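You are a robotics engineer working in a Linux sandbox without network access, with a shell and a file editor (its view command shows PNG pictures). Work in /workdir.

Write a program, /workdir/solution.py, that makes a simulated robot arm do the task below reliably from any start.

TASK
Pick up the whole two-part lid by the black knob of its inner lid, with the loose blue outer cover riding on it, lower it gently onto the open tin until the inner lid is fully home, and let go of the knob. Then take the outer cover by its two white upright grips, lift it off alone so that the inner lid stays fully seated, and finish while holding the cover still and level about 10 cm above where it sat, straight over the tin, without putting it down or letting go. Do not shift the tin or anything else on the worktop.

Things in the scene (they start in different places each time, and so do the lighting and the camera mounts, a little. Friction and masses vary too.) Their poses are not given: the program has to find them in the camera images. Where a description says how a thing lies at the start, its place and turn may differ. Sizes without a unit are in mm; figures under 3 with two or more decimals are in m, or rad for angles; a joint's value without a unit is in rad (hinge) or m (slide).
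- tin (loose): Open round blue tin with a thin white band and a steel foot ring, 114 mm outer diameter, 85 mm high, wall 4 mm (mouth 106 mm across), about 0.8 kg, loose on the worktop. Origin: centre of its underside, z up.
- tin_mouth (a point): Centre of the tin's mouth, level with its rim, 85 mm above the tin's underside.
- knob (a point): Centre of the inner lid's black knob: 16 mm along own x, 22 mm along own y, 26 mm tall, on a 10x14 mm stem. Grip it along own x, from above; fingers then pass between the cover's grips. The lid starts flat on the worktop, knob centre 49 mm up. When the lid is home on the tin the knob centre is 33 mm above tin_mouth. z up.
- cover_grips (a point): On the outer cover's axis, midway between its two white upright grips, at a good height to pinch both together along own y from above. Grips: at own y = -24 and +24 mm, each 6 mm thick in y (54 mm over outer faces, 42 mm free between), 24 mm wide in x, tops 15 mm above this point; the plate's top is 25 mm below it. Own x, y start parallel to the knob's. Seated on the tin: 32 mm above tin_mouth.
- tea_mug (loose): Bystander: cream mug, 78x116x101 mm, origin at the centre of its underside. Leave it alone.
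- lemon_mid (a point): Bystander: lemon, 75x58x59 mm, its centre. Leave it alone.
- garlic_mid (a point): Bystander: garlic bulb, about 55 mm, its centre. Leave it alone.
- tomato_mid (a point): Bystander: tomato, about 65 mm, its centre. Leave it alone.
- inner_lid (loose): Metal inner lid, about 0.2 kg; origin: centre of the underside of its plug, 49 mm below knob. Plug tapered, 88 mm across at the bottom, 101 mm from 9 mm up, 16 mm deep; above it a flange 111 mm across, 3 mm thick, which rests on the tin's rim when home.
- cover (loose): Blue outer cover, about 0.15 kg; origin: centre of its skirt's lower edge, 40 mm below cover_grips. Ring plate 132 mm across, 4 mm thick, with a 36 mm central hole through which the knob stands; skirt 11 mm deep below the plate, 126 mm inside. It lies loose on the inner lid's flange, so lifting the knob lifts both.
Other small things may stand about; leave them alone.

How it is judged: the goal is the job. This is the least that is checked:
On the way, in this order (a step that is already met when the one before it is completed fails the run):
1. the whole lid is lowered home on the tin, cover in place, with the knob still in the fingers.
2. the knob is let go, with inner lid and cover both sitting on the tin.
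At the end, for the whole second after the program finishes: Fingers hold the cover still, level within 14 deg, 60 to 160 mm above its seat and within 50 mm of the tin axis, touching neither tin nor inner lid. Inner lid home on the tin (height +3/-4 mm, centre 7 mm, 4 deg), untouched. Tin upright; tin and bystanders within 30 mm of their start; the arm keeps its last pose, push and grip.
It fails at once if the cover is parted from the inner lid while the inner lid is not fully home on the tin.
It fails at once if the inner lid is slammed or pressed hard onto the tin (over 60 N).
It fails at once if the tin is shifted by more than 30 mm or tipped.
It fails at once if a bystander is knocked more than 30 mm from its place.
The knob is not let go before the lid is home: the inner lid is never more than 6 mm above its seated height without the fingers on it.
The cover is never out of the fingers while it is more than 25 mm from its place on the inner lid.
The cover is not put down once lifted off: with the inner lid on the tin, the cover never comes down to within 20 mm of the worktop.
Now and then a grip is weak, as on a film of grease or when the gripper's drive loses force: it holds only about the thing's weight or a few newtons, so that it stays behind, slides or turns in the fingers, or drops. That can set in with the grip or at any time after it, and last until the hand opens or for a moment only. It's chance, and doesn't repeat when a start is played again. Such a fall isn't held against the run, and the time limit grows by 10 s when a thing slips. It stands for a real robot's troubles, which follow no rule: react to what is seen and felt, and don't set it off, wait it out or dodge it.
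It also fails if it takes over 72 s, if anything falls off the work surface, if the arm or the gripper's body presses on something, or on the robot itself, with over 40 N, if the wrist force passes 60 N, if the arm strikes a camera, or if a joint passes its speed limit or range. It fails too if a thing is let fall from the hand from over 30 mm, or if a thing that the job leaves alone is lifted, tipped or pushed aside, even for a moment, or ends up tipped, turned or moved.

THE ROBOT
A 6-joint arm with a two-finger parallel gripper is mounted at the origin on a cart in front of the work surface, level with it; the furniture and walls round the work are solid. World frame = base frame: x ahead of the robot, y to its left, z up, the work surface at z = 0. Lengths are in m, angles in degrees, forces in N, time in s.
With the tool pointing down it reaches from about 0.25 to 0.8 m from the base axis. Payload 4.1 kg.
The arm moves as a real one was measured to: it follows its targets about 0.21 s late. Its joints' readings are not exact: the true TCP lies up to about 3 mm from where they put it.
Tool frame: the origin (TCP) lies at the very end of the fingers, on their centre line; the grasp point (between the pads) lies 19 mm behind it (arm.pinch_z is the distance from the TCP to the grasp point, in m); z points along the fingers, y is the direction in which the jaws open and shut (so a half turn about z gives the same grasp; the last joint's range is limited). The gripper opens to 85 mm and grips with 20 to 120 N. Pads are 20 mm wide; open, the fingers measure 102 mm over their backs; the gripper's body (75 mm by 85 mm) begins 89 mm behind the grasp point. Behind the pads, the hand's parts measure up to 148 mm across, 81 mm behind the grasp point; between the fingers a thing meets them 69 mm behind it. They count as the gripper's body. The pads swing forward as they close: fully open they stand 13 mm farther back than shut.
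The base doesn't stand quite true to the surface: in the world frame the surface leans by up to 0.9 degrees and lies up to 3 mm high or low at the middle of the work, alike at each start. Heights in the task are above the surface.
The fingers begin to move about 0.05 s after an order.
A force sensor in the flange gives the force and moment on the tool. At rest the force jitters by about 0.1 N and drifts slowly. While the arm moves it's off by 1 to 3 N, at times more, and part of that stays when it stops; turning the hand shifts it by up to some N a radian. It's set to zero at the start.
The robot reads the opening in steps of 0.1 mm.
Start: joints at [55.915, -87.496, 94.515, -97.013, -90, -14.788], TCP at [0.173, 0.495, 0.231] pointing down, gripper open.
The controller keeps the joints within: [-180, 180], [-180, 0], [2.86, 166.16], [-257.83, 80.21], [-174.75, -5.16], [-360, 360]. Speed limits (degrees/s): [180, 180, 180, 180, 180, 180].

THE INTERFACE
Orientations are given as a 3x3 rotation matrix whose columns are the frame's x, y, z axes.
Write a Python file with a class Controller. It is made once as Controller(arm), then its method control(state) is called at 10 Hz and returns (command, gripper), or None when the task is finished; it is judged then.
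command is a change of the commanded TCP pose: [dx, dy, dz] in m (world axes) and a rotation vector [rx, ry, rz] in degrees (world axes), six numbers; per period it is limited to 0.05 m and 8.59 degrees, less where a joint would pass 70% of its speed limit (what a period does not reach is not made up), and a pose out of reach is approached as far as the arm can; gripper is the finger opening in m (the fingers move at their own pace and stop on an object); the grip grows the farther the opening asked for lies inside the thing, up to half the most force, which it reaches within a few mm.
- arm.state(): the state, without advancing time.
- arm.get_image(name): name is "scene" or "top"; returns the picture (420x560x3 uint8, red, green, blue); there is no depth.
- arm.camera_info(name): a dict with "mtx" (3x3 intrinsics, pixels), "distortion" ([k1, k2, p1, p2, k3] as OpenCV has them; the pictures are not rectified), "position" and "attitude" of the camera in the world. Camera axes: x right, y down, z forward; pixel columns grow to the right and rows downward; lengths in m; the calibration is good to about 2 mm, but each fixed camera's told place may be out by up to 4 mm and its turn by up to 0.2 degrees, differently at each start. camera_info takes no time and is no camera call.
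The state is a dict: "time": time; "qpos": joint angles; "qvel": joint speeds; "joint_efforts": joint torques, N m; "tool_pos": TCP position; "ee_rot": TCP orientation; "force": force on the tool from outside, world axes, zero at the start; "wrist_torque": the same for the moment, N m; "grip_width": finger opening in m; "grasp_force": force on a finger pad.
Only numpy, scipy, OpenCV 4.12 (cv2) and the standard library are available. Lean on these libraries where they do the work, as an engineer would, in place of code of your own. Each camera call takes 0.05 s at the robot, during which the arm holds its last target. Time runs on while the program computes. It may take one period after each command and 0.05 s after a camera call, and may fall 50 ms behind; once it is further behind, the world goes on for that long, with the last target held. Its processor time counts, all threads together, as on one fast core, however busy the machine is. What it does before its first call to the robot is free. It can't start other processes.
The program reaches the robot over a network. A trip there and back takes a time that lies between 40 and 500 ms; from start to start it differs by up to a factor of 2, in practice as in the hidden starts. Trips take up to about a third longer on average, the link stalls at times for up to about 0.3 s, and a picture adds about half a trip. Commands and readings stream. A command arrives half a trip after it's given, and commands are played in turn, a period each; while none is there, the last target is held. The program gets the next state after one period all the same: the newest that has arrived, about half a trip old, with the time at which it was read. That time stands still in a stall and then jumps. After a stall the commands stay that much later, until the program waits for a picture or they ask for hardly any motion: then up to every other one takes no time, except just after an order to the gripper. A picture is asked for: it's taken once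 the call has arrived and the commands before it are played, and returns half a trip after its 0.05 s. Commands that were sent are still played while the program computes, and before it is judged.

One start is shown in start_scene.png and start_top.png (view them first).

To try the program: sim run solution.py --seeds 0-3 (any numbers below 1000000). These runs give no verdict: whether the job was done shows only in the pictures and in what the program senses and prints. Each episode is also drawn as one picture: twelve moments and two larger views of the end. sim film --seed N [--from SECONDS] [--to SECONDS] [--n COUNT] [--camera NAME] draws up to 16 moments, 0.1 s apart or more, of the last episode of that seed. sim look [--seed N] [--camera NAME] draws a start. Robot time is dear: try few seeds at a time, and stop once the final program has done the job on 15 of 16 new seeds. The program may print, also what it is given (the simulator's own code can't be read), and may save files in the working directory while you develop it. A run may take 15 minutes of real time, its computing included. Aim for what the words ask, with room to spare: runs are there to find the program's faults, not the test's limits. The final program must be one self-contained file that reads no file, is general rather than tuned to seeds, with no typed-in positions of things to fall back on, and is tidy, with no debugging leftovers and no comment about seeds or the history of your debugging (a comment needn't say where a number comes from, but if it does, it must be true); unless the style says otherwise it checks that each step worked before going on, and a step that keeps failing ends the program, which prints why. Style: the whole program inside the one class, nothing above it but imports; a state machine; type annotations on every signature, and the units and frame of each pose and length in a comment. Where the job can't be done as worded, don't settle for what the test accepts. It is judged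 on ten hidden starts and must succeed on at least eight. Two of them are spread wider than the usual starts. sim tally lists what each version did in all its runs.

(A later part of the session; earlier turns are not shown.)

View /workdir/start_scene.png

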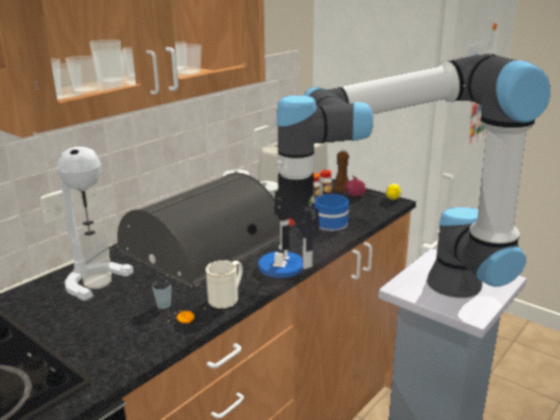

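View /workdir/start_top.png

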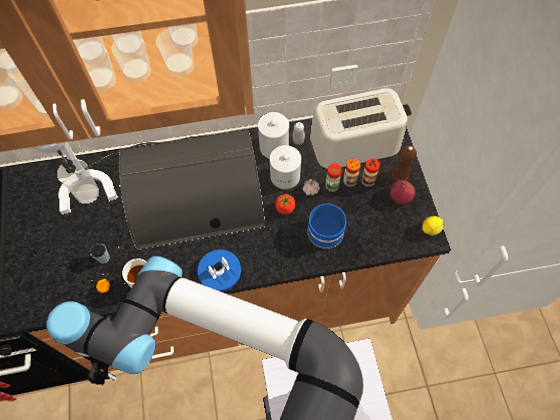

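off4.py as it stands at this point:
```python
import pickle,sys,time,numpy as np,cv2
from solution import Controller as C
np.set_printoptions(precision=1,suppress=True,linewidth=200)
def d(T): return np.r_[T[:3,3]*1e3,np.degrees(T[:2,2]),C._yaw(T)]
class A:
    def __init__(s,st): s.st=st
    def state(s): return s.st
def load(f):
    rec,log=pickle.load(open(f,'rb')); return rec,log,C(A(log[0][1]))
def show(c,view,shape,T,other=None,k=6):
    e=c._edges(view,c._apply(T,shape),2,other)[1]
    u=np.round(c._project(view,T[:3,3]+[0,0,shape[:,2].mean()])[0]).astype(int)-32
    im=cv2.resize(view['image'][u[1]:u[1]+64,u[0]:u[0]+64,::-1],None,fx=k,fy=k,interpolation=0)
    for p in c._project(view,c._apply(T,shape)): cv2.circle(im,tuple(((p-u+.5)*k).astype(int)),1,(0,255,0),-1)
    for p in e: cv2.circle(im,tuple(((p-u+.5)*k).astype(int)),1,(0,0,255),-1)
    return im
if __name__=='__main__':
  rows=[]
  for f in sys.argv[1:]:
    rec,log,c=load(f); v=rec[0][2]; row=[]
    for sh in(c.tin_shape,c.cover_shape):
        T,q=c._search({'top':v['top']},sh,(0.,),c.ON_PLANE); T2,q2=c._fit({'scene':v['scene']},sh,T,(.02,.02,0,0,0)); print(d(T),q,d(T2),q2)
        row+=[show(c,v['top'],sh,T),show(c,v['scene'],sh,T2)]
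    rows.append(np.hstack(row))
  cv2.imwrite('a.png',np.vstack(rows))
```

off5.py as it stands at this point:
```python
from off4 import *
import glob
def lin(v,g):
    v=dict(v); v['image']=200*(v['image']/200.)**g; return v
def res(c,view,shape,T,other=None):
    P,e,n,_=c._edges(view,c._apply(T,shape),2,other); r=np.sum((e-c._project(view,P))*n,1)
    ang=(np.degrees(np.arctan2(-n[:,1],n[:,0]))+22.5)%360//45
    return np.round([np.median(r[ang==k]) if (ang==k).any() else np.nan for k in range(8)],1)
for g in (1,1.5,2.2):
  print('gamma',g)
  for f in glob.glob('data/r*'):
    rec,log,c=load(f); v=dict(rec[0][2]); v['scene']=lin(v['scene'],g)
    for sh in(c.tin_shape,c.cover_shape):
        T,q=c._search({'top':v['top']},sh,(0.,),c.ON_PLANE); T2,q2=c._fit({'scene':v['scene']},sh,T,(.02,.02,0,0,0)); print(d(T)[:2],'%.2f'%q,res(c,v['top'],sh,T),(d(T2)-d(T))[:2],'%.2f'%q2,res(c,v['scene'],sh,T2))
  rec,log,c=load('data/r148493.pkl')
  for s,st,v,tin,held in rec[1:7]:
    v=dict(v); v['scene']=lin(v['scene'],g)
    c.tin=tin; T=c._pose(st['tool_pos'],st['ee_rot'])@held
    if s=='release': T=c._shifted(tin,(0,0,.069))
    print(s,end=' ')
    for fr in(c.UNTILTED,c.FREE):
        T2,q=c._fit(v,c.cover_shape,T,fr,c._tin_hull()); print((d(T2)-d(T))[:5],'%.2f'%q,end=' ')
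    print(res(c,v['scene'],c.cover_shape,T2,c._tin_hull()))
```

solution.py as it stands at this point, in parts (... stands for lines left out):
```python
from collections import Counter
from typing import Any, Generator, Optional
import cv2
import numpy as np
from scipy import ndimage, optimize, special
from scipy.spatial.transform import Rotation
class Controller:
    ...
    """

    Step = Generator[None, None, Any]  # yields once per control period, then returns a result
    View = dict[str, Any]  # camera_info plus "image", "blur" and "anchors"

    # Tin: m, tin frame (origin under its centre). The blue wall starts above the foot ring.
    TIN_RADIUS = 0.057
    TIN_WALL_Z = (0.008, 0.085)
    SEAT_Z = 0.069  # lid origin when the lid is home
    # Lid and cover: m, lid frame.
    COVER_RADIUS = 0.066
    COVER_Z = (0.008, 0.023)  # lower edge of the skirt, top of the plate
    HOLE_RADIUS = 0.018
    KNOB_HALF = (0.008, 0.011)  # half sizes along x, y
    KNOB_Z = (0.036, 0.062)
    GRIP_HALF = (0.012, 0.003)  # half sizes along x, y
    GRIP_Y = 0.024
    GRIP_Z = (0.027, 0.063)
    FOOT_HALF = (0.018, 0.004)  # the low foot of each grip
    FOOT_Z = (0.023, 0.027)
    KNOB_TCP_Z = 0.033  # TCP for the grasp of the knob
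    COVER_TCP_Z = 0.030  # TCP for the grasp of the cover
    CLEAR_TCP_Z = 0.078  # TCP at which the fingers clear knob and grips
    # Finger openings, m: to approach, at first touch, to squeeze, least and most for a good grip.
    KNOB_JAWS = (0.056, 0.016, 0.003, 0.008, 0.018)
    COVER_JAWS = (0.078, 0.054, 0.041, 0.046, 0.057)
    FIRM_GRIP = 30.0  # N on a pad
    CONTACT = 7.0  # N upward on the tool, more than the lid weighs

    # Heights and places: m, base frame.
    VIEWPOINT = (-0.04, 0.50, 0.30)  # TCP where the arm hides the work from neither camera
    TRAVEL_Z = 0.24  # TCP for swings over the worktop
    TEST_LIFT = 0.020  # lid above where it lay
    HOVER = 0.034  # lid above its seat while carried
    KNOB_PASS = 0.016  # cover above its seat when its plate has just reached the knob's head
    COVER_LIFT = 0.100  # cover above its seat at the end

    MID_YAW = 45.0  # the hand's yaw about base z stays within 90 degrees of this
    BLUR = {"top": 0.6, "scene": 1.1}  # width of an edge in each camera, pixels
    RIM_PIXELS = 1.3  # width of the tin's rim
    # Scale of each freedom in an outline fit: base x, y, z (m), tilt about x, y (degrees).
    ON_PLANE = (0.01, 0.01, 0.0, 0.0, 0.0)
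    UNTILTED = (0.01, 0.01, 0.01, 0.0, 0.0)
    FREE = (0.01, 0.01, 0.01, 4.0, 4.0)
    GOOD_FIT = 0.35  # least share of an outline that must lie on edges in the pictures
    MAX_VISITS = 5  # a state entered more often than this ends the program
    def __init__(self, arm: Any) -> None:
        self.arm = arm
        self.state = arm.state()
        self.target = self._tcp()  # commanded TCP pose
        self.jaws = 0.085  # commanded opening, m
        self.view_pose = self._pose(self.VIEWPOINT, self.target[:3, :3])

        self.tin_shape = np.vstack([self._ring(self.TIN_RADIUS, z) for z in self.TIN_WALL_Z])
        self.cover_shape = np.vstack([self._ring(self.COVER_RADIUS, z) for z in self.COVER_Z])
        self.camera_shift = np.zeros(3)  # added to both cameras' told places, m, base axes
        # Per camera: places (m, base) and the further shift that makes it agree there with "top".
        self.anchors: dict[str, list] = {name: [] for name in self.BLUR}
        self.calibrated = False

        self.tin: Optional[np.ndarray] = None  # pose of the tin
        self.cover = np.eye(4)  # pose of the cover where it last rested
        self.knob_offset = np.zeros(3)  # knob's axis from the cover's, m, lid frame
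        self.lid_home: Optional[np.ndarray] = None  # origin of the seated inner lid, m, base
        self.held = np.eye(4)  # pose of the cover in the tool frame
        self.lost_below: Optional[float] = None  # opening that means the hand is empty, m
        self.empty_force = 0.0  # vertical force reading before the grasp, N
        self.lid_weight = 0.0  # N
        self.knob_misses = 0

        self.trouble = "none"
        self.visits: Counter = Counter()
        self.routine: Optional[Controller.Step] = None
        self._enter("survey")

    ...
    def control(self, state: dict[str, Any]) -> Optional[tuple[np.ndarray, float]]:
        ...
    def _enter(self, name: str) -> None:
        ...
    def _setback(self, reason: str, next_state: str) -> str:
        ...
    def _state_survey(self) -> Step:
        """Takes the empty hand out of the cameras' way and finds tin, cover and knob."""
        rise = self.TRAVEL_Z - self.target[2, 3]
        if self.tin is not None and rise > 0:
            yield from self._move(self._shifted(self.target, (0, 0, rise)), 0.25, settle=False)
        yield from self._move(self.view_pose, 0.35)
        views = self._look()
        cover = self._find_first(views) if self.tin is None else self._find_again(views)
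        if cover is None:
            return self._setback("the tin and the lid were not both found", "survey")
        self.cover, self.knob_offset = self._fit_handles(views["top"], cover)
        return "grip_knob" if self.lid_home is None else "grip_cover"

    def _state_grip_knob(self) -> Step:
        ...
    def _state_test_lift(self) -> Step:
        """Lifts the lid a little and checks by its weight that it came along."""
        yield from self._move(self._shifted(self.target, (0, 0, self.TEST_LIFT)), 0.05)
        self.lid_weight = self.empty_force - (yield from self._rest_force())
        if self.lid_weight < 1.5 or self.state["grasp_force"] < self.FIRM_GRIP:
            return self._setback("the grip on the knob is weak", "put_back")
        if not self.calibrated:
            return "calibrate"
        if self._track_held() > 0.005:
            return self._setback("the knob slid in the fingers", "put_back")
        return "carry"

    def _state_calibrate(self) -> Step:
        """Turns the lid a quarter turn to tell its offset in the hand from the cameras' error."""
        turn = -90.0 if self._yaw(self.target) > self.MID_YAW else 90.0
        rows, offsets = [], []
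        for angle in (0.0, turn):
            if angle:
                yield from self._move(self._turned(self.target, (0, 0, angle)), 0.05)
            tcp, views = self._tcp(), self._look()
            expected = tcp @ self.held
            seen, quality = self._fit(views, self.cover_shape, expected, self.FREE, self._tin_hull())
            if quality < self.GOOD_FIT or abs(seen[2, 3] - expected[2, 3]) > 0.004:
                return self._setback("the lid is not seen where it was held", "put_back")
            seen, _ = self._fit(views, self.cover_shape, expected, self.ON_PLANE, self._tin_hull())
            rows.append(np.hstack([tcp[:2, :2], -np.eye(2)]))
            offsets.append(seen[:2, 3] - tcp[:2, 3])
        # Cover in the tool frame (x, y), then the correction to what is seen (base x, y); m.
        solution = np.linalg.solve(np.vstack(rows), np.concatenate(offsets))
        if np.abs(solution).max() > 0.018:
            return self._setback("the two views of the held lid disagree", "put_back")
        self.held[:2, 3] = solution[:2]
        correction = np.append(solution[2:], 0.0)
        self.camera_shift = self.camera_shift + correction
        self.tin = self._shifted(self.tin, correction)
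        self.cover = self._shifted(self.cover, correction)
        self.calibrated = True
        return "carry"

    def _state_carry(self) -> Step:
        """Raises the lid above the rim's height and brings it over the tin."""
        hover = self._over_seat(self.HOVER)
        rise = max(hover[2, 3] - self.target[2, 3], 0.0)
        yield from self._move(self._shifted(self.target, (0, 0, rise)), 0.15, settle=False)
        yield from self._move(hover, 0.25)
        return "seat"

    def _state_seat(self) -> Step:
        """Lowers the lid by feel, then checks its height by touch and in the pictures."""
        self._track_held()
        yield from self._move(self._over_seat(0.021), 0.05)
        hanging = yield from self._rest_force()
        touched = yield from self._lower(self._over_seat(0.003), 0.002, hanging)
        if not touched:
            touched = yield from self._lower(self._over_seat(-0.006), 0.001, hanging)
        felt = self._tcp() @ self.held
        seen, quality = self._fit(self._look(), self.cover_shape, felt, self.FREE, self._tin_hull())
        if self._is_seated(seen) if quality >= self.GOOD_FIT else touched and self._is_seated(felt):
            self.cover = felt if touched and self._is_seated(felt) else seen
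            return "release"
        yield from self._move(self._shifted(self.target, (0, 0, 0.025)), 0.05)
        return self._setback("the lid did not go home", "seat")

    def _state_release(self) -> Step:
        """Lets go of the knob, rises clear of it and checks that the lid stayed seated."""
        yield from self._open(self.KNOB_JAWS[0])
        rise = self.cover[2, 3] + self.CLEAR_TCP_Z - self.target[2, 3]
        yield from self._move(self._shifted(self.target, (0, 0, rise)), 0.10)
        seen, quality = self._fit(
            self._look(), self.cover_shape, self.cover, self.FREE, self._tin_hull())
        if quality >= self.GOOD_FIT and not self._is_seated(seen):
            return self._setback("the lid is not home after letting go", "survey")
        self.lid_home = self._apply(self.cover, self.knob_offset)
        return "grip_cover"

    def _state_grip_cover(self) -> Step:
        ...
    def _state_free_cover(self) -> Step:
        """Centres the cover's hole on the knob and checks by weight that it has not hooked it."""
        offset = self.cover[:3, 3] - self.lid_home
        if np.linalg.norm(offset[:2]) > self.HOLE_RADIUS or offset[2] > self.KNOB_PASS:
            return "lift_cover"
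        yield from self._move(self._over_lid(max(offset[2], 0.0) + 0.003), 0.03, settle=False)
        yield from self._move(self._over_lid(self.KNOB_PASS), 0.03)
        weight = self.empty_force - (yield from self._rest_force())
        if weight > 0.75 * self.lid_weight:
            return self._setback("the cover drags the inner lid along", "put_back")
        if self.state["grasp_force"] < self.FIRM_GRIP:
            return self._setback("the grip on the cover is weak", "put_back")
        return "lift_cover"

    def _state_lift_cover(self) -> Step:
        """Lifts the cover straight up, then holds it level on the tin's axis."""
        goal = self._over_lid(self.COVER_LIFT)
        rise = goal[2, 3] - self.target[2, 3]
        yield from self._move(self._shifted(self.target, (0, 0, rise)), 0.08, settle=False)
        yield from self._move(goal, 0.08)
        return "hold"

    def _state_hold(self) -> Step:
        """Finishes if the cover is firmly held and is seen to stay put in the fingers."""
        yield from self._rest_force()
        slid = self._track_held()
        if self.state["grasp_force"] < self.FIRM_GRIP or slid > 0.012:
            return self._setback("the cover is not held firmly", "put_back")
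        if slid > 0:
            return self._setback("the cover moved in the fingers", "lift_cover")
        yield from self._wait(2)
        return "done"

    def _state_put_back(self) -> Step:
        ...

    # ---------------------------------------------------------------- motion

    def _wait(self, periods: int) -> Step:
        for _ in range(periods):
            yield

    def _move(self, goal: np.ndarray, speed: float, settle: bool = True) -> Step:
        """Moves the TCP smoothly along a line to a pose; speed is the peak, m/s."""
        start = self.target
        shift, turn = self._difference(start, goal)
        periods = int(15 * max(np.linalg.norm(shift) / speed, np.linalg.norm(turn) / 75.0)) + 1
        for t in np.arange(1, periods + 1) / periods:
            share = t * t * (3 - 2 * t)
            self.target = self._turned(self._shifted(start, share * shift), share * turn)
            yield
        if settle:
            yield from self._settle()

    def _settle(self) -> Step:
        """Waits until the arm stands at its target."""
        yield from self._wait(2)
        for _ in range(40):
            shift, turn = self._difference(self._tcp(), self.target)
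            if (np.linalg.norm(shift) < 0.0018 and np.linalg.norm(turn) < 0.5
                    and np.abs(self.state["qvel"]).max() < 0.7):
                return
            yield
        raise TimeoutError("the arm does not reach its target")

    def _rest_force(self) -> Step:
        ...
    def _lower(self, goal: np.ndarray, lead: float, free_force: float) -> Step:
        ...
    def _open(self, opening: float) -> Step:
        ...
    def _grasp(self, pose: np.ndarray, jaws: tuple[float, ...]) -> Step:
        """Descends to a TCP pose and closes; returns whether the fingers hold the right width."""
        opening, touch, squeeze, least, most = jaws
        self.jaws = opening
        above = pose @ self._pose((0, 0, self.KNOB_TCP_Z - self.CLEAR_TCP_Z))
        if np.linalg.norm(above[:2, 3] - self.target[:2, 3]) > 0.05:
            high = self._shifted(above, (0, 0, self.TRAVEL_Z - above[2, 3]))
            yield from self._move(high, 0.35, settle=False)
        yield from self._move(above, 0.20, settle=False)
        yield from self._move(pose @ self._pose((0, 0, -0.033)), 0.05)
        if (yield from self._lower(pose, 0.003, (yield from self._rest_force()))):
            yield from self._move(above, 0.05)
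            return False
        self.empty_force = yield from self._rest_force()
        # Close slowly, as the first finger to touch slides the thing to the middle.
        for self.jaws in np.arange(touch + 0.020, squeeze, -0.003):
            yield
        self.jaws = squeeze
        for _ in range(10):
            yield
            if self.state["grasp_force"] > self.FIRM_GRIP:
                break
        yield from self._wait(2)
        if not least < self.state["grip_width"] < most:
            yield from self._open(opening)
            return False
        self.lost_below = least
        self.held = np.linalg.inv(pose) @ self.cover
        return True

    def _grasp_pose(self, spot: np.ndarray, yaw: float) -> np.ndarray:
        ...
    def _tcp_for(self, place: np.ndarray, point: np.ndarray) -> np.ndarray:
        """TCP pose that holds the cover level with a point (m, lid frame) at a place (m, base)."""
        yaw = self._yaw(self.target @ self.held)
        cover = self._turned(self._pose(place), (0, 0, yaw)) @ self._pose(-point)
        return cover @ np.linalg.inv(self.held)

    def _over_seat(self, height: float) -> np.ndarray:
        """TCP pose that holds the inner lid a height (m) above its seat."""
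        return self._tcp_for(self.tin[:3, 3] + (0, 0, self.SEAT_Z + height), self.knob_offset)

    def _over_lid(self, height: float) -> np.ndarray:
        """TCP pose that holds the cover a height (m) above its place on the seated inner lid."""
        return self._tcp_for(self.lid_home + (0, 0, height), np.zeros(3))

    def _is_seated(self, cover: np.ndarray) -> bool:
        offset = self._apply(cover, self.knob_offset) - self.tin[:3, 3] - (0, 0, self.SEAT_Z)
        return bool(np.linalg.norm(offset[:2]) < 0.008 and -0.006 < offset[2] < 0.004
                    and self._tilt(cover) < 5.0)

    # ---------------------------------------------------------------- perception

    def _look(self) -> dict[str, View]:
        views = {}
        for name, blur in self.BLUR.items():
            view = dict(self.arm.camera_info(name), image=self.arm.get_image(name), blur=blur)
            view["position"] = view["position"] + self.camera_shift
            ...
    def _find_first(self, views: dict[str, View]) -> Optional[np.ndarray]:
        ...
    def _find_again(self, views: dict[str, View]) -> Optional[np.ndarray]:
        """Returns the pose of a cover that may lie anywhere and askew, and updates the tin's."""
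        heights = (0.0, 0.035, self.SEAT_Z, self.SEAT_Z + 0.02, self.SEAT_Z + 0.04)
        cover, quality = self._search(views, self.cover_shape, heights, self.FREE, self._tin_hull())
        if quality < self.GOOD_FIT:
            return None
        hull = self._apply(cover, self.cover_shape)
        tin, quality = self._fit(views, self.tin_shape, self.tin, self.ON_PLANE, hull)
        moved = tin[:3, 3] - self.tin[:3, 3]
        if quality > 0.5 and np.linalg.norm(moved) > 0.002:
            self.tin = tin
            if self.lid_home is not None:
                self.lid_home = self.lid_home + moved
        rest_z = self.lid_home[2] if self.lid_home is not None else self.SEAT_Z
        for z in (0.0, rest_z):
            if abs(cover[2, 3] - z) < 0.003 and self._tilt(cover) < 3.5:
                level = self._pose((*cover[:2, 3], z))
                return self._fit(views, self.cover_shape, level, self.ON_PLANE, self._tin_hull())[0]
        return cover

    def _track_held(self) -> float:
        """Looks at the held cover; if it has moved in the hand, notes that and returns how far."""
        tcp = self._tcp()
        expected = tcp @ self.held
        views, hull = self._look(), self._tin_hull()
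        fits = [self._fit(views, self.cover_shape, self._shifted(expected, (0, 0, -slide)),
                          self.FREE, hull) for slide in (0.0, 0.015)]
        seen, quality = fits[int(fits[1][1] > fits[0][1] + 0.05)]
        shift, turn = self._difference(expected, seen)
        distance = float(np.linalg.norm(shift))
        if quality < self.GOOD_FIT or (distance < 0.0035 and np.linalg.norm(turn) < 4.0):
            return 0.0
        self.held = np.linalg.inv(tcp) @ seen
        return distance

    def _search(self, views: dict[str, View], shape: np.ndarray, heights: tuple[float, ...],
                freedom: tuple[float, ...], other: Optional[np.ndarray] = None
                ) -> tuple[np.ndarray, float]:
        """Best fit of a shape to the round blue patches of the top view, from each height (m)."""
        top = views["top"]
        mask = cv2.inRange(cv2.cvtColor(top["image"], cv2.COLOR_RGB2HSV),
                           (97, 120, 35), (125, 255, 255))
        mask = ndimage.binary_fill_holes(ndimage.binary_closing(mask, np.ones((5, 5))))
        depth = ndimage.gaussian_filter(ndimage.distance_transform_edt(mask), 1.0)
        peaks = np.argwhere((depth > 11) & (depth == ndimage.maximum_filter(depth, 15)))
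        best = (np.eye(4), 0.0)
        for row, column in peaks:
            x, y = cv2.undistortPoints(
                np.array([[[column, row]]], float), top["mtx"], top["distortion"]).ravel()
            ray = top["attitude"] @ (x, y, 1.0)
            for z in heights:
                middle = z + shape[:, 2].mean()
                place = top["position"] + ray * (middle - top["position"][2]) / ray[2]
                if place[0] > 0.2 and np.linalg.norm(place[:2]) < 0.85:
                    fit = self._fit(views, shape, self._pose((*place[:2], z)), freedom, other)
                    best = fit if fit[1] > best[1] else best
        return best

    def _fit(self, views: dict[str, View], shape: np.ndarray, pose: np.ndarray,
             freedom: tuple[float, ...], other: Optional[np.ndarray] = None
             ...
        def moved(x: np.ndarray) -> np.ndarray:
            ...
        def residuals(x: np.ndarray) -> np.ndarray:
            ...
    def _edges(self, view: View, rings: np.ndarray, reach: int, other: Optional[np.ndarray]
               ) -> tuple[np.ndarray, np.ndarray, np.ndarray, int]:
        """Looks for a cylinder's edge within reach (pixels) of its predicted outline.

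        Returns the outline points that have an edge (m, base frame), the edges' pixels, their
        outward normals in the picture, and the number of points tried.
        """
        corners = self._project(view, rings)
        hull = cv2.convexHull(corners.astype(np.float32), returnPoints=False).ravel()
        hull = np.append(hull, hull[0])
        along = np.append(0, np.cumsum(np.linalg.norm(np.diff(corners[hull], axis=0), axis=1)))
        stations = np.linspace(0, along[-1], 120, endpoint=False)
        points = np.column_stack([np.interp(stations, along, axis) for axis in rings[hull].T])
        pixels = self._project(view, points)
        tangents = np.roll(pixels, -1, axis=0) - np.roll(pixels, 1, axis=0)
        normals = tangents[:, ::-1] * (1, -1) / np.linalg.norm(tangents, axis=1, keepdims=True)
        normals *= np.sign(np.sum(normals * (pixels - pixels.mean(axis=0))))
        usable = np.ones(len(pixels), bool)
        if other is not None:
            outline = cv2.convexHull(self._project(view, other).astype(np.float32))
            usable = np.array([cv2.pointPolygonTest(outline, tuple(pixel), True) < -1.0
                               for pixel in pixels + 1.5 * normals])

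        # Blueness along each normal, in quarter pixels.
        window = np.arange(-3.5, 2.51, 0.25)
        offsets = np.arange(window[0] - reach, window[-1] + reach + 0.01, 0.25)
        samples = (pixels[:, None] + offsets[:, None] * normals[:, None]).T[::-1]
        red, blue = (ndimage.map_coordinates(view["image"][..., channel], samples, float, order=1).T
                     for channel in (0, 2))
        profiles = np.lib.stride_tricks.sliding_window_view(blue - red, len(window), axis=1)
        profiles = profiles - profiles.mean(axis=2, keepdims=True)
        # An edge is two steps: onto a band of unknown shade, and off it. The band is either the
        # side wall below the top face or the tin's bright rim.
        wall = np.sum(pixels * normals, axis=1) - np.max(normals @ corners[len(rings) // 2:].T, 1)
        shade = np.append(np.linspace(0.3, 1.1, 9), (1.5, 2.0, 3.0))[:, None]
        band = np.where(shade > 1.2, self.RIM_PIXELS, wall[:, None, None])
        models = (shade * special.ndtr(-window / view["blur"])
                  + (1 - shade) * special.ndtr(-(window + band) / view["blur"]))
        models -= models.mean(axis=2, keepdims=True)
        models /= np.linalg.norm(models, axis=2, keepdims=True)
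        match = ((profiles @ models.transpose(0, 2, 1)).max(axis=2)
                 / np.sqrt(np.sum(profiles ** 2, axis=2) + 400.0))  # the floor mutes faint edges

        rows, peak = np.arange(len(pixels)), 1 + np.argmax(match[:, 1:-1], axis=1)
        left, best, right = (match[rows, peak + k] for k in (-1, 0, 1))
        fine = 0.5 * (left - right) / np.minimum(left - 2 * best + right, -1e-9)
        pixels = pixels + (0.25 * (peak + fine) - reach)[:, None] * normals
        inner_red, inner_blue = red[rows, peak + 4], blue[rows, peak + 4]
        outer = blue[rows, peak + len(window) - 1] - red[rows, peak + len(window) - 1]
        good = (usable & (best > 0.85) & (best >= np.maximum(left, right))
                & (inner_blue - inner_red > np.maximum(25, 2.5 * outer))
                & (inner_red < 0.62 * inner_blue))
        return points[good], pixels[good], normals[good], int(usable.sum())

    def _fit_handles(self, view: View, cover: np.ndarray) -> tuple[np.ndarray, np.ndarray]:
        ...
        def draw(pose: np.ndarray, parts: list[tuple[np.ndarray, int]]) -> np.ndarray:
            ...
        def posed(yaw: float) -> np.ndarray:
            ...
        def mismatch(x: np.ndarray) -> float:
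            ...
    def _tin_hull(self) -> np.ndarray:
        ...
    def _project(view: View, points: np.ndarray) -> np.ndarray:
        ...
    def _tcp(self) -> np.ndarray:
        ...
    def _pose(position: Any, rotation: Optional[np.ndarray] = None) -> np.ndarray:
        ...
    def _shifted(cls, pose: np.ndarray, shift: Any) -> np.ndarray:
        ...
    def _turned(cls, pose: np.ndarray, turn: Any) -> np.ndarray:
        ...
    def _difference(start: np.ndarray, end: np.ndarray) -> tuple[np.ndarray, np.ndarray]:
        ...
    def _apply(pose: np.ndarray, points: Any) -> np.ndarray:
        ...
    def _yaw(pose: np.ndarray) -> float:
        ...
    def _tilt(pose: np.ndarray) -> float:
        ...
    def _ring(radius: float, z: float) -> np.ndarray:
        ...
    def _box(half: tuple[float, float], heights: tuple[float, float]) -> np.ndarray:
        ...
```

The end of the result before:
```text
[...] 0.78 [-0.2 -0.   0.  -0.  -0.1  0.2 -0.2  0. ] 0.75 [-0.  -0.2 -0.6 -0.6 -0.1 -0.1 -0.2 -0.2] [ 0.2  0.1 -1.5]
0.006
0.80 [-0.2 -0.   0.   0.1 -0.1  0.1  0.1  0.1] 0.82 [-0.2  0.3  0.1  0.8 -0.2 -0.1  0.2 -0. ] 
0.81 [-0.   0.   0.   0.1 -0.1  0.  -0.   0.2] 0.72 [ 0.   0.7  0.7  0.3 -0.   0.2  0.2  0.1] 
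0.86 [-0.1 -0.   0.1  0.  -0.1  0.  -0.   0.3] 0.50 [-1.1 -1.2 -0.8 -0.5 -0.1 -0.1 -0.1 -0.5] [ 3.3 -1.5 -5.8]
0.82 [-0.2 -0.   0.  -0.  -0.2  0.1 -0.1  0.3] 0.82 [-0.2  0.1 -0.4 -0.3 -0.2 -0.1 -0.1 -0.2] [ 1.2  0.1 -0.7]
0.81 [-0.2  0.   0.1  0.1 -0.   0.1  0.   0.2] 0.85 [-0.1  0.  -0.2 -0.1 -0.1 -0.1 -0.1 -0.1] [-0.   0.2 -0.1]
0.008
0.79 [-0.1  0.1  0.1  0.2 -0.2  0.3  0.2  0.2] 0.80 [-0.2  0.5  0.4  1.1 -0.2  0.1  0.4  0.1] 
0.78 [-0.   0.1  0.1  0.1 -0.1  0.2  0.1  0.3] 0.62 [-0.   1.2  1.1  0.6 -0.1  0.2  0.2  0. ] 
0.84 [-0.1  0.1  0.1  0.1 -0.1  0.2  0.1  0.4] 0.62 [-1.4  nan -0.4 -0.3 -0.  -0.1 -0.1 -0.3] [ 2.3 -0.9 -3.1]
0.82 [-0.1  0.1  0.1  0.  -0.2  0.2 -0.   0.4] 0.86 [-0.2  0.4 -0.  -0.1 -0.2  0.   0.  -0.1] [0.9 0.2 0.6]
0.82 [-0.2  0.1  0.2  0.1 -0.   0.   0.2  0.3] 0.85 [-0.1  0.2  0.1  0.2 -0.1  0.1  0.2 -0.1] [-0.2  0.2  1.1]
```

```bash
cd /workdir; sed -i 's/(0.008, 0.085)/(0.006, 0.085)/' solution.py; python - <<'E'
from off4 import *
rec,log,c=load('data/r148493.pkl')
rows=[]
for s,st,v,tin,held in (rec[3],rec[6]):
    c.tin=tin; T=c._pose(st['tool_pos'],st['ee_rot'])@held
    im=show(c,v['scene'],c.cover_shape,T,c._tin_hull(),k=12)[200:600]
    w=dict(v['scene']); b=w['image'][...,2].astype(float)-w['image'][...,0]
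    u=np.round(c._project(w,T[:3,3]+[0,0,.0155])[0]).astype(int)-32
    g=cv2.resize((b[u[1]:u[1]+64,u[0]:u[0]+64]+110).clip(0,255).astype(np.uint8),None,fx=12,fy=12,interpolation=0)[200:600]
    g=np.dstack([g]*3); m=(im==[0,255,0]).all(2)|(im==[0,0,255]).all(2); g[m]=im[m]
    rows.append(np.hstack([im,g]))
    print(w['image'][u[1]+32,u[0]+46:u[0]+58].T); print(w['image'][u[1]+32,u[0]+7:u[0]+19].T); print(w['image'][u[1]+34:u[1]+45,u[0]+38].T)
cv2.imwrite('a.png',np.vstack(rows))
E
```

View /workdir/a.png

```text
[[ 53  52  50  63 117 191 230 238 239 240 241 241]
 [110 111 107 107 133 192 228 236 237 238 239 238]
 [195 194 186 178 170 194 222 228 229 230 231 231]]
[[194 186 169 140 108  71  50  45  53  50  48  55]
 [165 161 150 124  94  71  74  95 110 111 108 114]
 [127 130 130 111  90  88 123 167 194 200 198 200]]
[[ 66  49  48  44  43  41  39  28  26  32  29]
 [116 108 106  97  87  84  78  65  60  64  59]
 [197 193 186 170 154 144 134 117 107 108 106]]
[[ 46  45  47  56  84 142 202 231 239 240 241 239]
 [ 98 100 102 109 118 154 203 230 237 238 239 237]
 [176 180 182 188 184 187 204 221 229 230 231 230]]
[[173 215 235 241 241 231 196 123  65  50  47  52]
 [171 212 233 239 239 231 200 148 115 111 110 114]
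 [157 200 225 231 231 227 216 201 196 198 200 200]]
[[135  75  51  49  42  49  97 172 227 239 240]
 [158 121 110 103  94  88 117 176 225 236 238]
 [208 199 194 184 166 150 160 190 221 230 231]]
```

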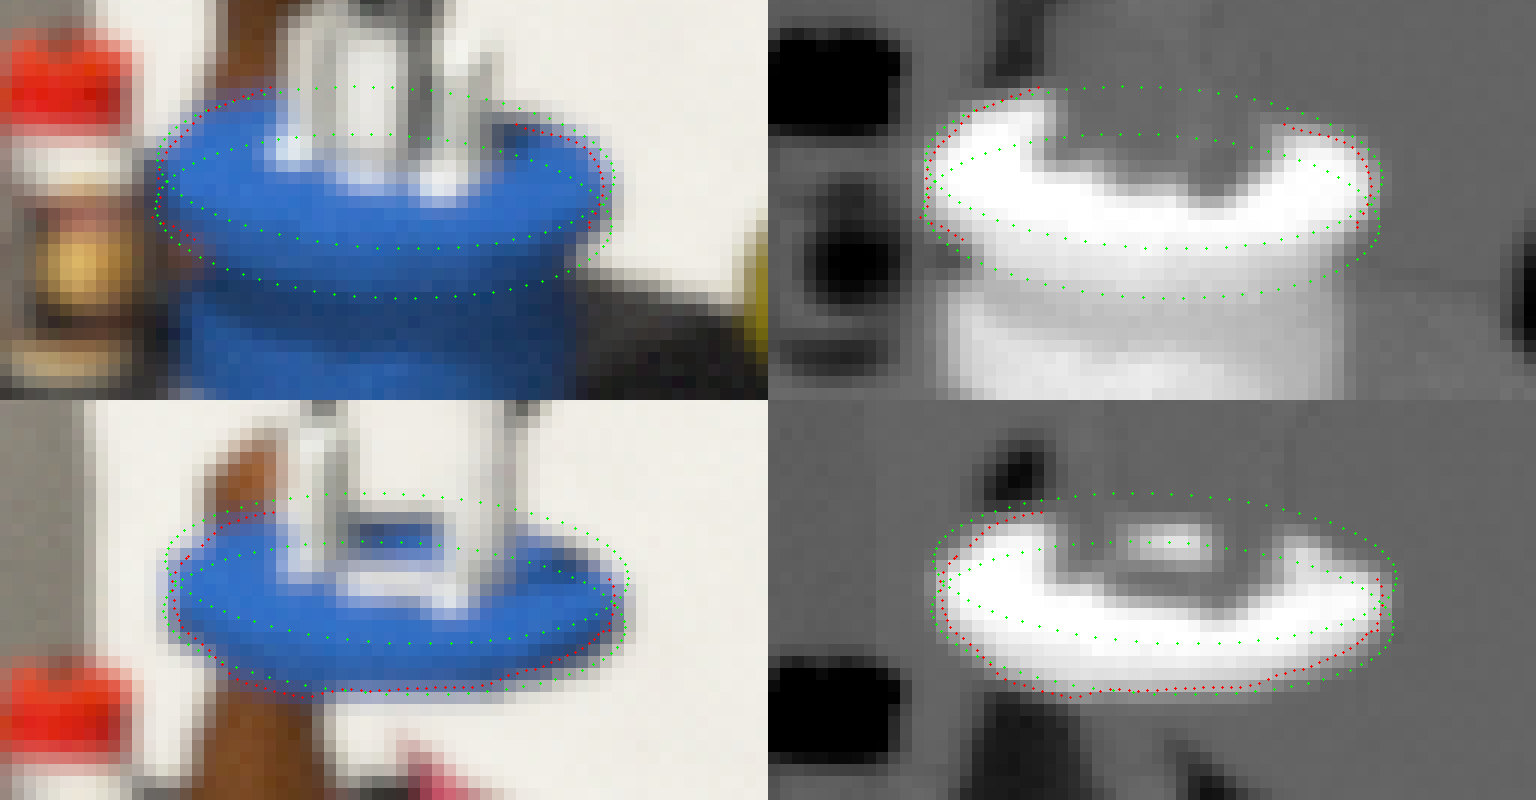

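```bash
cd /workdir; python - <<'E'
s=open('solution.py').read()
def rep(a,b):
    global s
    assert s.count(a)==1,a
    s=s.replace(a,b)
def between(a,b,new):
    global s
    i=s.index(a); j=s.index(b,i); s=s[:i]+new+s[j:]
between("        pixels = pixels + (0.25 * (peak","        return points[good]",'''        inner, outer = peak + 4, peak + len(window) - 1
        blueness = blue - red
        good = (usable & (best > 0.85) & (best >= np.maximum(left, right))
                & (blueness[rows, inner] > np.maximum(25, 2.5 * blueness[rows, outer]))
                & (red[rows, inner] < 0.55 * blue[rows, inner]))
        # A bright background bleeds into the blue by up to about one edge width.
        bleed = 0.8 * view["blur"] * np.clip((blue[rows, outer] - 100) / 130, 0, 1)
        pixels = pixels + (0.25 * (peak + fine) - reach + bleed)[:, None] * normals
''')
rep("(-0.04, 0.50, 0.30)","(-0.13, 0.48, 0.27)")
rep("    TRAVEL_Z = 0.24  # TCP for swings over the worktop\n","    SWING_VIA = (0.33, 0.33, 0.24)  # control point of the curve to and from the viewpoint\n    TRAVEL_Z = 0.19  # TCP where a swing meets the work\n")
rep("    KNOB_PASS = 0.016  # cover above its seat when its plate has just reached the knob's head\n",
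    "    KNOB_PASS = (0.008, 0.017)  # cover above its seat before and after it reaches the knob's head\n")
between("        rise = self.TRAVEL_Z - self.target[2, 3]","        views = self._look()",'''        if self.target[0, 3] > self.SWING_VIA[0]:
            yield from self._rise_to(self.TRAVEL_Z, 0.25)
            yield from self._move(self.view_pose, 0.45, via=self.SWING_VIA)
        else:
            yield from self._move(self.view_pose, 0.45)
''')
rep('''        self.lid_weight = self.empty_force - (yield from self._rest_force())
        if self.lid_weight < 1.5 or''','''        weight = self.empty_force - (yield from self._rest_force())
        if weight < 1.5 or''')
rep("        self.lid_weight = 0.0  # N\n","        self.grasp_yaw = 0.0  # the hand's yaw about base z at the grasp, degrees\n")
rep("if self._track_held() > 0.005:","if self._track_held(0.005):")
rep('''            seen, quality = self._fit(views, self.cover_shape, expected, self.FREE, self._tin_hull())
            if quality < self.GOOD_FIT or abs(seen[2, 3] - expected[2, 3]) > 0.004:''','''            seen, quality = self._locate(views, expected)
            if (quality < self.GOOD_FIT or abs(seen[2, 3] - expected[2, 3]) > 0.005
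                    or self._tilt(seen) > 5.0):''')
rep('''        rise = max(hover[2, 3] - self.target[2, 3], 0.0)
        yield from self._move(self._shifted(self.target, (0, 0, rise)), 0.15, settle=False)
        yield from self._move(hover, 0.25)''','''        yield from self._rise_to(hover[2, 3], 0.15)
        yield from self._move(hover, 0.25)''')
between("        self._track_held()\n        yield from self._move(self._over_seat(0.021)","    def _state_release",'''        self._track_held(0.003 if self.visits["seat"] > self.visits["carry"] else 0.006)
        yield from self._move(self._over_seat(0.021), 0.05)
        hanging = yield from self._rest_force()
        touched = yield from self._lower(self._over_seat(0.002), 0.0025, hanging)
        if not touched:
            touched = yield from self._lower(self._over_seat(-0.006), 0.0012, hanging)
        felt = self._tcp() @ self.held
        felt_home = touched and self._is_seated(felt, 0.0035)
        seen, quality = self._locate(self._look(), felt)
        # Touch is the finer gauge, unless the knob has slid; then the pictures must decide alone.
        if quality >= self.GOOD_FIT:
            home = self._is_seated(seen, 0.007 if felt_home else 0.003)
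        else:
            home = felt_home
        if not home:
            yield from self._move(self._shifted(self.target, (0, 0, 0.028)), 0.05)
            return self._setback("the lid did not go home", "seat")
        place = (*felt[:2, 3], felt[2, 3] if felt_home else self.SEAT_Z)
        self.cover = self._turned(self._pose(place), (0, 0, self._yaw(felt)))
        return "release"

''')
between("        rise = self.cover[2, 3] + self.CLEAR_TCP_Z",'            return self._setback("the lid is not home after','''        yield from self._rise_to(self.cover[2, 3] + self.CLEAR_TCP_Z, 0.12)
        yield from self._settle()
        seen, quality = self._locate(self._look(), self.cover)
        if quality >= self.GOOD_FIT and not self._is_seated(seen, 0.006):
''')
between("        if np.linalg.norm(offset[:2]) > self.HOLE_RADIUS",'            return self._setback("the cover drags','''        if np.linalg.norm(offset[:2]) > self.HOLE_RADIUS or offset[2] > self.KNOB_PASS[1]:
            return "lift_cover"
        yield from self._move(self._over_lid(max(offset[2], 0.0) + 0.003), 0.03, settle=False)
        forces = []
        for height in self.KNOB_PASS:
            yield from self._move(self._over_lid(max(height, offset[2])), 0.04)
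            forces.append((yield from self._rest_force()))
        if forces[0] - forces[1] > 1.2:
''')
rep('''        rise = goal[2, 3] - self.target[2, 3]
        yield from self._move(self._shifted(self.target, (0, 0, rise)), 0.08, settle=False)
''','''        yield from self._rise_to(goal[2, 3], 0.10)
''')
rep("slid = self._track_held()","slid = self._track_held(0.007)")
rep("slid > 0.012","slid > 0.014")
rep("""        yield from self._rest_force()
        slid""","""        yield from self._wait(4)
        slid""")
rep("""        yield from self._wait(2)
        return "done\"""","""        yield from self._wait(2)  # fresh readings, should the cover have dropped meanwhile
        return "done\"""")
between("    def _move(self","        if settle:",'''    def _move(self, goal: np.ndarray, speed: float, settle: bool = True,
              via: Optional[tuple[float, ...]] = None) -> Step:
        """Moves the TCP smoothly to a pose; speed is about the peak, m/s.

        The path is straight, or a Bezier curve with the control point via (m, base frame).
        """
        start = self.target
        shift, turn = self._difference(start, goal)
        bend = np.zeros(3) if via is None else via - (start[:3, 3] + shift / 2)
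        periods = int(15 * max(np.linalg.norm(shift) / speed, np.linalg.norm(turn) / 80.0)) + 1
        for t in np.arange(1, periods + 1) / periods:
            share = t * t * (3 - 2 * t)
            place = self._shifted(start, share * shift + 2 * share * (1 - share) * bend)
            self.target = self._turned(place, share * turn)
            yield
''')
rep('''    def _settle(self)''','''    def _rise_to(self, height: float, speed: float) -> Step:
        """Moves the TCP straight up to a height (m, base frame) at speed (m/s), if it is lower."""
        rise = height - self.target[2, 3]
        if rise > 0:
            yield from self._move(self._shifted(self.target, (0, 0, rise)), speed, settle=False)

    def _settle(self)''')
between("        if np.linalg.norm(above[:2, 3]","        self.empty_force = yield",'''        if self.target[0, 3] < self.SWING_VIA[0]:
            high = self._shifted(above, (0, 0, self.TRAVEL_Z - above[2, 3]))
            yield from self._move(high, 0.40, settle=False, via=self.SWING_VIA)
        else:
            yield from self._move(above, 0.20, settle=False)
        # Feel the way while the fingertips pass the tops of knob and grips.
        yield from self._move(pose @ self._pose((0, 0, -0.033)), 0.18)
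        past_tops = pose @ self._pose((0, 0, -0.018))
        if (yield from self._lower(past_tops, 0.003, (yield from self._rest_force()))):
            yield from self._move(above, 0.05)
            return False
        yield from self._move(pose, 0.05)
''')
rep("        self.held = np.linalg.inv(pose) @ self.cover\n","        self.held = np.linalg.inv(pose) @ self.cover\n        self.grasp_yaw = self._yaw(pose)\n")
rep('''        """TCP pose that holds the cover level with a point (m, lid frame) at a place (m, base)."""
        yaw = self._yaw(self.target @ self.held)
''','''        """TCP pose that holds the cover level with a point (m, lid frame) at a place (m, base).

        The yaw is that of the grasp, so that the lid keeps the lean of the worktop.
        """
        yaw = self._yaw(self.target @ self.held) + self.grasp_yaw - self._yaw(self.target)
''')
between("    def _is_seated","    # ---------------------------------------------------------------- perception",'''    def _is_seated(self, cover: np.ndarray, margin: float) -> bool:
        """Whether a cover pose puts the inner lid in the tin, less than margin (m) above home."""
        offset = self._apply(cover, self.knob_offset) - self.tin[:3, 3] - (0, 0, self.SEAT_Z)
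        return bool(np.linalg.norm(offset[:2]) < 0.009 and -0.009 < offset[2] < margin
                    and self._tilt(cover) < 5.0)

''')
between("    def _track_held","    def _search",'''    def _track_held(self, tolerance: float) -> float:
        """Looks at the held cover and notes if it has moved in the hand by over tolerance (m).

        Returns by how much (m, at the cover's centre or edge), or zero.
        """
        tcp, views = self._tcp(), self._look()
        expected = tcp @ self.held
        fits = [self._locate(views, self._shifted(expected, (0, 0, -slide))) for slide in (0, 0.015)]
        seen, quality = fits[int(fits[1][1] > fits[0][1] + 0.05)]
        shift, turn = self._difference(expected, seen)
        moved = max(np.linalg.norm(shift), np.radians(np.linalg.norm(turn)) * self.COVER_RADIUS)
        if quality < self.GOOD_FIT or moved < tolerance:
            return 0.0
        if np.linalg.norm(shift[:2]) < tolerance / 2:
            seen[:2, 3] = expected[:2, 3]
        self.held = np.linalg.inv(tcp) @ seen
        return float(moved)

    def _locate(self, views: dict[str, View], guess: np.ndarray) -> tuple[np.ndarray, float]:
        """Fits the cover near a pose. Half hidden, its tilt is vague: only a plain one counts."""
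        rigid = self._fit(views, self.cover_shape, guess, self.UNTILTED, self._tin_hull())
        free = self._fit(views, self.cover_shape, guess, self.FREE, self._tin_hull())
        turned = np.linalg.norm(self._difference(guess, free[0])[1])
        return free if turned > 8.0 and free[1] > rigid[1] + 0.1 else rigid

''')
rep("if abs(cover[2, 3] - z) < 0.003 and self._tilt(cover) < 3.5:","if -0.008 < cover[2, 3] - z < 0.004 and self._tilt(cover) < 4.0:")
open('solution.py','w').write(s)
w=open('wrap.txt').read()
w=w.replace(",round(s.lid_weight,2)",",round(s.empty_force-s.state['force'][2],1)")
w=w.replace("if s.cur!='survey' and fr==s.FREE: print('    fit',(D(T)-D(pose))[:5],'%.2f'%q)","if s.cur!='survey' and fr!=s.ON_PLANE: s.line.append('%s %.2f'%((D(T)-D(pose))[:5 if fr==s.FREE else 3],q))")
w=w.replace("        s.cur=name;","        if s.line: print('      ',' | '.join(s.line)); s.line=[]\n        s.cur=name;")
open('wrap.txt','w').write(w)
E
python off5.py | head -13; (cat solution.py wrap.txt; echo "INJECT=[]") > dev.py; sim run dev.py --seeds 3-6
```

```text
gamma 1
[457.3  92. ] 0.79 [-0.2 -0.   0.   0.1 -0.1  0.2  0.1  0.1] [11.8 -4.1] 0.81 [-0.2  0.2  0.1  0.8 -0.2 -0.1  0.2 -0. ]
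[ 481.7 -245.4] 0.83 [-0.1 -0.1 -0.1 -0.  -0.3 -0.8 -0.  -0.4] [13.8 -3.5] 0.66 [ nan  nan  0.1 -0.1 -0.1  0.1  0.  -0.1]
[ 508.5 -119.6] 0.79 [-0.   0.   0.   0.1 -0.1  0.   0.   0.2] [10.9 -9.4] 0.72 [ 0.   0.7  0.7  0.3 -0.   0.2  0.2  0.1]
[437.4 129.8] 0.92 [-0.2 -0.1 -0.1 -0.1 -0.1 -0.4 -0.  -0.5] [ 9.1 -5. ] 0.87 [ 0.5  0.5  0.2  0.2  0.2  0.1  0.2 -0.1]
[ 503.9 -225.6] 0.85 [-0.1 -0.   0.1  0.  -0.1  0.  -0.   0.3] [-10.1  13.8] 0.51 [-1.2 -1.1 -0.8 -0.5 -0.  -0.1 -0.1 -0.5]
[446.5 179.4] 0.92 [-0.2 -0.1 -0.1 -0.2 -0.1 -0.2 -0.1 -0.3] [-9.3  9.3] 0.81 [-0.2 -0.1 -0.1 -0.3 -0.1 -0.  -0.  -0.1]
calibrate [ 3.6 -0.4 -1.7  0.   0. ] 0.65 [ 3.5 -0.4 -1.7  0.2  0. ] 0.64 [ 0.  -0.2 -0.1 -0.   0.  -0.1  0.  -0.2]
calibrate [ 3.   1.8 -1.3  0.   0. ] 0.59 [ 3.1  1.9 -1.4 -0.1 -0.2] 0.59 [ 0.1  0.1 -0.1 -0.   0.  -0.1  0.   0.1]
seat [ 1.7 -1.6 -0.5  0.   0. ] 0.48 [ 1.2 -0.5  1.6  1.4 -3.4] 0.52 [-0.2  0.1  0.  -0.4 -0.2  0.   nan -1.1]
seat [-0.1  0.5  1.   0.   0. ] 0.38 [ 0.6 -0.9 -0.6  0.5  3.2] 0.38 [ 0.2  0.1  0.2 -0.1 -0.   0.5  nan -0.1]
release [ 0.7  0.8 -0.9  0.   0. ] 0.53 [ 0.1  1.3  0.2  1.7 -1.3] 0.52 [ 0.3  0.1  0.1 -0.2  0.2  0.2  nan -0.3]
hold [-0.3  1.8 -2.4  0.   0. ] 0.52 [-0.2  1.9 -2.9  1.3 -1.1] 0.54 [-0.1 -0.6  0.  -0.3 -0.4 -0.7 -0.1  nan]
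seed 3: ran (40.62 s, 0.53 s of it while the program computed)
  peaks (forces smoothed over 0.04 s; joint_speed as a share of its limit): {'wrist_N': 11.42, 'joint_speed': 0.43}
  printed:
    >survey 0.0 w85.4 g0 
    >grip_knob 1.7 w85.0 g0 (array([439. , 131. ,   0. ,   0. ,   0. , 133.7]), array([ 510. , -118.3]), array([0., 0., 0.]))
    >test_lift 11.6 w13.3 g59 
    >calibrate 13.1 w13.2 g59 
           [ 0.9 -1.4 -0.8] 0.62 | [ 0.9 -1.7 -0.4 -0.1  0.9] 0.63 | [ 1.1 -2.5 -0.9] 0.65 | [ 1.3 -2.8 -0.4 -0.8  1.1] 0.69
    >carry 15.7 w13.2 g59 (array([-0.1, -0.8, 33. ]), array([0.4, 2.8, 0. ]), np.float64(4.3))
    >seat 19.2 w13.2 g59 
           [ 2.  -0.5 -0.6] 0.52 | [ 2.1 -0.7 -0.9 -0.1  0.4] 0.51 | [ 2.  -0.5 14.4] 0.52 | [ 2.1 -0.7 14.1 -0.2  0.4] 0.51 | [0.6 0.2 0.4] 0.49 | [ 0.6 -0.2  0.1  1.5  0.7] 0.53
    >release 24.8 w13.2 g60 (array([  0.3,  -0.1,  68.7,   0. ,   0. , 133.7]), np.float64(8.639473750879127))
           [ 1.   0.2 -0.2] 0.61 | [ 0.4  0.3  0.5  1.9 -0.1] 0.64
    >grip_cover 26.5 w56.0 g0 [ 509.1 -116.9   68.7    0.     0.   133.7]
    >free_cover 34.2 w51.6 g61 
    >lift_cover 36.6 w51.5 g63 -1.8980228712964322
    >hold 38.3 w51.5 g63 
           [ 1.7 -0.5 -1.7] 0.55 | [ 1.7 -0.2 -1.9 -0.1 -1.1] 0.59 | [ 1.7 -0.6 13.3] 0.56 | [ 1.7 -0.2 13.1 -0.1 -1.1] 0.60
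    >done 39.3 w51.5 g63 
    Done at 39.3 s: lid home, cover held above the tin.
    file 133073
seed 4: ran (43.48 s, 0.53 s of it while the program computed)
  peaks (forces smoothed over 0.04 s; joint_speed as a share of its limit): {'wrist_N': 14.49, 'joint_speed': 0.45}
  printed:
    >survey 0.0 w85.4 g0 
    >grip_knob 1.7 w85.0 g0 (array([ 484.9, -243.2,    0. ,    0. ,    0. ,   18.1]), array([460.4,  94.4]), array([0., 0., 0.]))
    >test_lift 13.3 w13.2 g59 
    >calibrate 14.8 w13.1 g59 
           [-2.2 -1.7 -1. ] 0.65 | [-2.2 -1.8 -0.8 -0.1  0.7] 0.65 | [-8.4  1.5 -0.8] 0.64 | [-8.3  1.4 -0.6 -0.4  0.3] 0.64
    >carry 17.5 w13.1 g59 (array([-4.7,  0.2, 33. ]), array([ 7.6, -1.4,  0. ]), np.float64(4.4))
    >seat 21.4 w13.1 g59 
           [ 1.5 -1.4 -2.1] 0.50 | [ 1.4 -1.4 -1.7  1.4 -0.5] 0.49 | [ 1.6 -1.4 12.8] 0.51 | [ 1.6 -1.6 12.9  1.2  0.1] 0.49 | [ 1.6 -1.8 -1.9] 0.56 | [ 1.3 -1.8 -1.7  0.6  0.2] 0.56
    >release 27.1 w13.1 g60 (array([ 0.4, -0. , 69.4,  0. ,  0. , 18.1]), np.float64(9.056166963916914))
           [ 1.7 -1.5 -2. ] 0.60 | [ 1.7 -1.7 -2.2  0.3  0.5] 0.61
    >grip_cover 29.0 w56.0 g0 [465.3  90.6  69.4   0.    0.   18.1]
    >free_cover 36.8 w51.6 g61 
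    >lift_cover 39.2 w51.5 g63 -2.7176023284670943
    >hold 41.0 w51.5 g63 
           [ 3.4 -1.9 -2.4] 0.51 | [ 2.7 -1.8 -2.9  1.1 -0.2] 0.56 | [ 3.4 -1.9 12.6] 0.51 | [ 2.7 -1.9 12.1  1.1 -0.2] 0.56
    >done 42.1 w51.5 g63 
    Done at 42.1 s: lid home, cover held above the tin.
    file 131616
seed 5: ran (42.71 s, 0.53 s of it while the program computed)
  peaks (forces smoothed over 0.04 s; joint_speed as a share of its limit): {'wrist_N': 12.69, 'joint_speed': 0.43}
  printed:
    >survey 0.0 w85.4 g0 
    >grip_knob 1.7 w85.0 g0 (array([ 540.6, -235.8,    0. ,    0. ,    0. ,   69.1]), array([443.9, 161.8]), array([0., 0., 0.]))
    >test_lift 12.6 w13.2 g59 
    >calibrate 14.1 w13.2 g59 
           [ 1.1  1.4 -0. ] 0.56 | [ 1.3  0.8  0.7 -0.7  1.4] 0.62 | [ 1.3  3.7 -0.8] 0.51 | [ 1.3  2.9  0.8 -1.   2.1] 0.63
    >carry 16.7 w13.2 g59 (array([ 1.9,  0.5, 33. ]), array([3.8, 0. , 0. ]), np.float64(4.3))
    >seat 21.0 w13.2 g59 
           [ 1.4 -1.2 -3. ] 0.45 | [ 0.9 -1.1 -1.8  2.8 -0.7] 0.49 | [ 1.4 -1.2 12. ] 0.45 | [ 1.  -1.1 13.1  2.8 -0.6] 0.49 | [ 1.4 -1.3 -1.9] 0.51 | [ 1.1 -1.1 -1.   0.9 -0.7] 0.51
    >release 26.3 w13.2 g60 (array([ 0.5,  0. , 70.1,  0. ,  0. , 69.1]), np.float64(7.70806706060463))
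           [ 1.7 -1.1 -2.1] 0.57 | [ 1.8 -1.1 -2.1  0.2  0.1] 0.56
    >grip_cover 28.1 w56.0 g0 [445.  159.3  70.1   0.    0.   69.1]
    >free_cover 36.0 w51.6 g60 
    >lift_cover 38.5 w51.5 g63 -2.94233876111731
    >hold 40.4 w51.5 g63 
           [ 1.6 -1.5 -2.5] 0.55 | [ 1.2 -1.3 -2.8  0.7 -0.5] 0.59 | [ 1.6 -1.5 12.5] 0.55 | [ 1.2 -1.3 12.2  0.7 -0.5] 0.59
    >done 41.4 w51.5 g63 
    Done at 41.4 s: lid home, cover held above the tin.
    file 157437
seed 6: ran (62.09 s, 0.74 s of it while the program computed)
  peaks (forces smoothed over 0.04 s; joint_speed as a share of its limit): {'wrist_N': 14.43, 'joint_speed': 0.56}
  printed:
    >survey 0.0 w85.4 g0 
    >grip_knob 1.7 w85.0 g0 (array([495.8, 163.6,   0. ,   0. ,   0. , 154.9]), array([546.4, -86.8]), array([-0., -0.,  0.]))
    >test_lift 11.6 w13.2 g59 
    >calibrate 13.1 w13.2 g59 
           [ 0.5 -0.8 -0.9] 0.65 | [ 0.5 -1.  -0.6 -0.   0.6] 0.64 | [ 2.1  3.2 -0.8] 0.67 | [ 2.2  3.1 -0.7 -0.1  0.1] 0.67
    >carry 15.8 w13.2 g59 (array([-2.2, -2.1, 33. ]), array([-1.7,  0. ,  0. ]), np.float64(4.8))
    >seat 19.4 w13.2 g59 
           [ 0.5 -0.9  0. ] 0.47 | [ 0.3 -0.8  0.3  1.3 -0.5] 0.48 | [ 0.5 -0.9 15. ] 0.47 | [ 0.3 -0.8 15.3  1.3 -0.4] 0.49 | [ 0.7 -0.9 -0.3] 0.48 | [ 0.4 -0.8  0.2  1.7 -0.4] 0.49
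    >release 25.3 w13.2 g60 (array([ -0. ,  -0.1,  68.9,   0. ,   0. , 154.9]), np.float64(10.146607452539259))
           [-0.  -0.4  0.2] 0.61 | [-0.1 -0.6  0.2  1.3  0.2] 0.63
    >grip_cover 27.3 w56.0 g0 [543.8 -87.6  68.9   0.    0.  154.9]
    >free_cover 35.0 w53.5 g13 
    37.4 s: the grip on the cover is weak; next: put_back
    >put_back 37.4 w53.2 g12 
    >survey 41.4 w77.8 g0 
    >grip_cover 45.6 w78.0 g0 [544.6 -87.7  68.9   0.    0.  156.1]
    >free_cover 55.6 w51.6 g61 
    >lift_cover 58.0 w51.5 g62 -2.9097782495557656
    >hold 59.7 w51.5 g62 
           [-0.   0.4 -0.3] 0.61 | [-0.3  0.6 -0.7  0.6 -0.9] 0.61 | [-0.   0.4 14.7] 0.61 | [-0.3  0.7 14.3  0.6 -0.9] 0.62
    >done 60.7 w51.5 g62 
    Done at 60.7 s: lid home, cover held above the tin.
    file 148780
seed 3 drawn, picture: /workdir/pics/film_11_3.png
seed 4 drawn, picture: /workdir/pics/film_11_4.png
seed 5 drawn, picture: /workdir/pics/film_11_5.png
seed 6 drawn, picture: /workdir/pics/film_11_6.png
4 run
```

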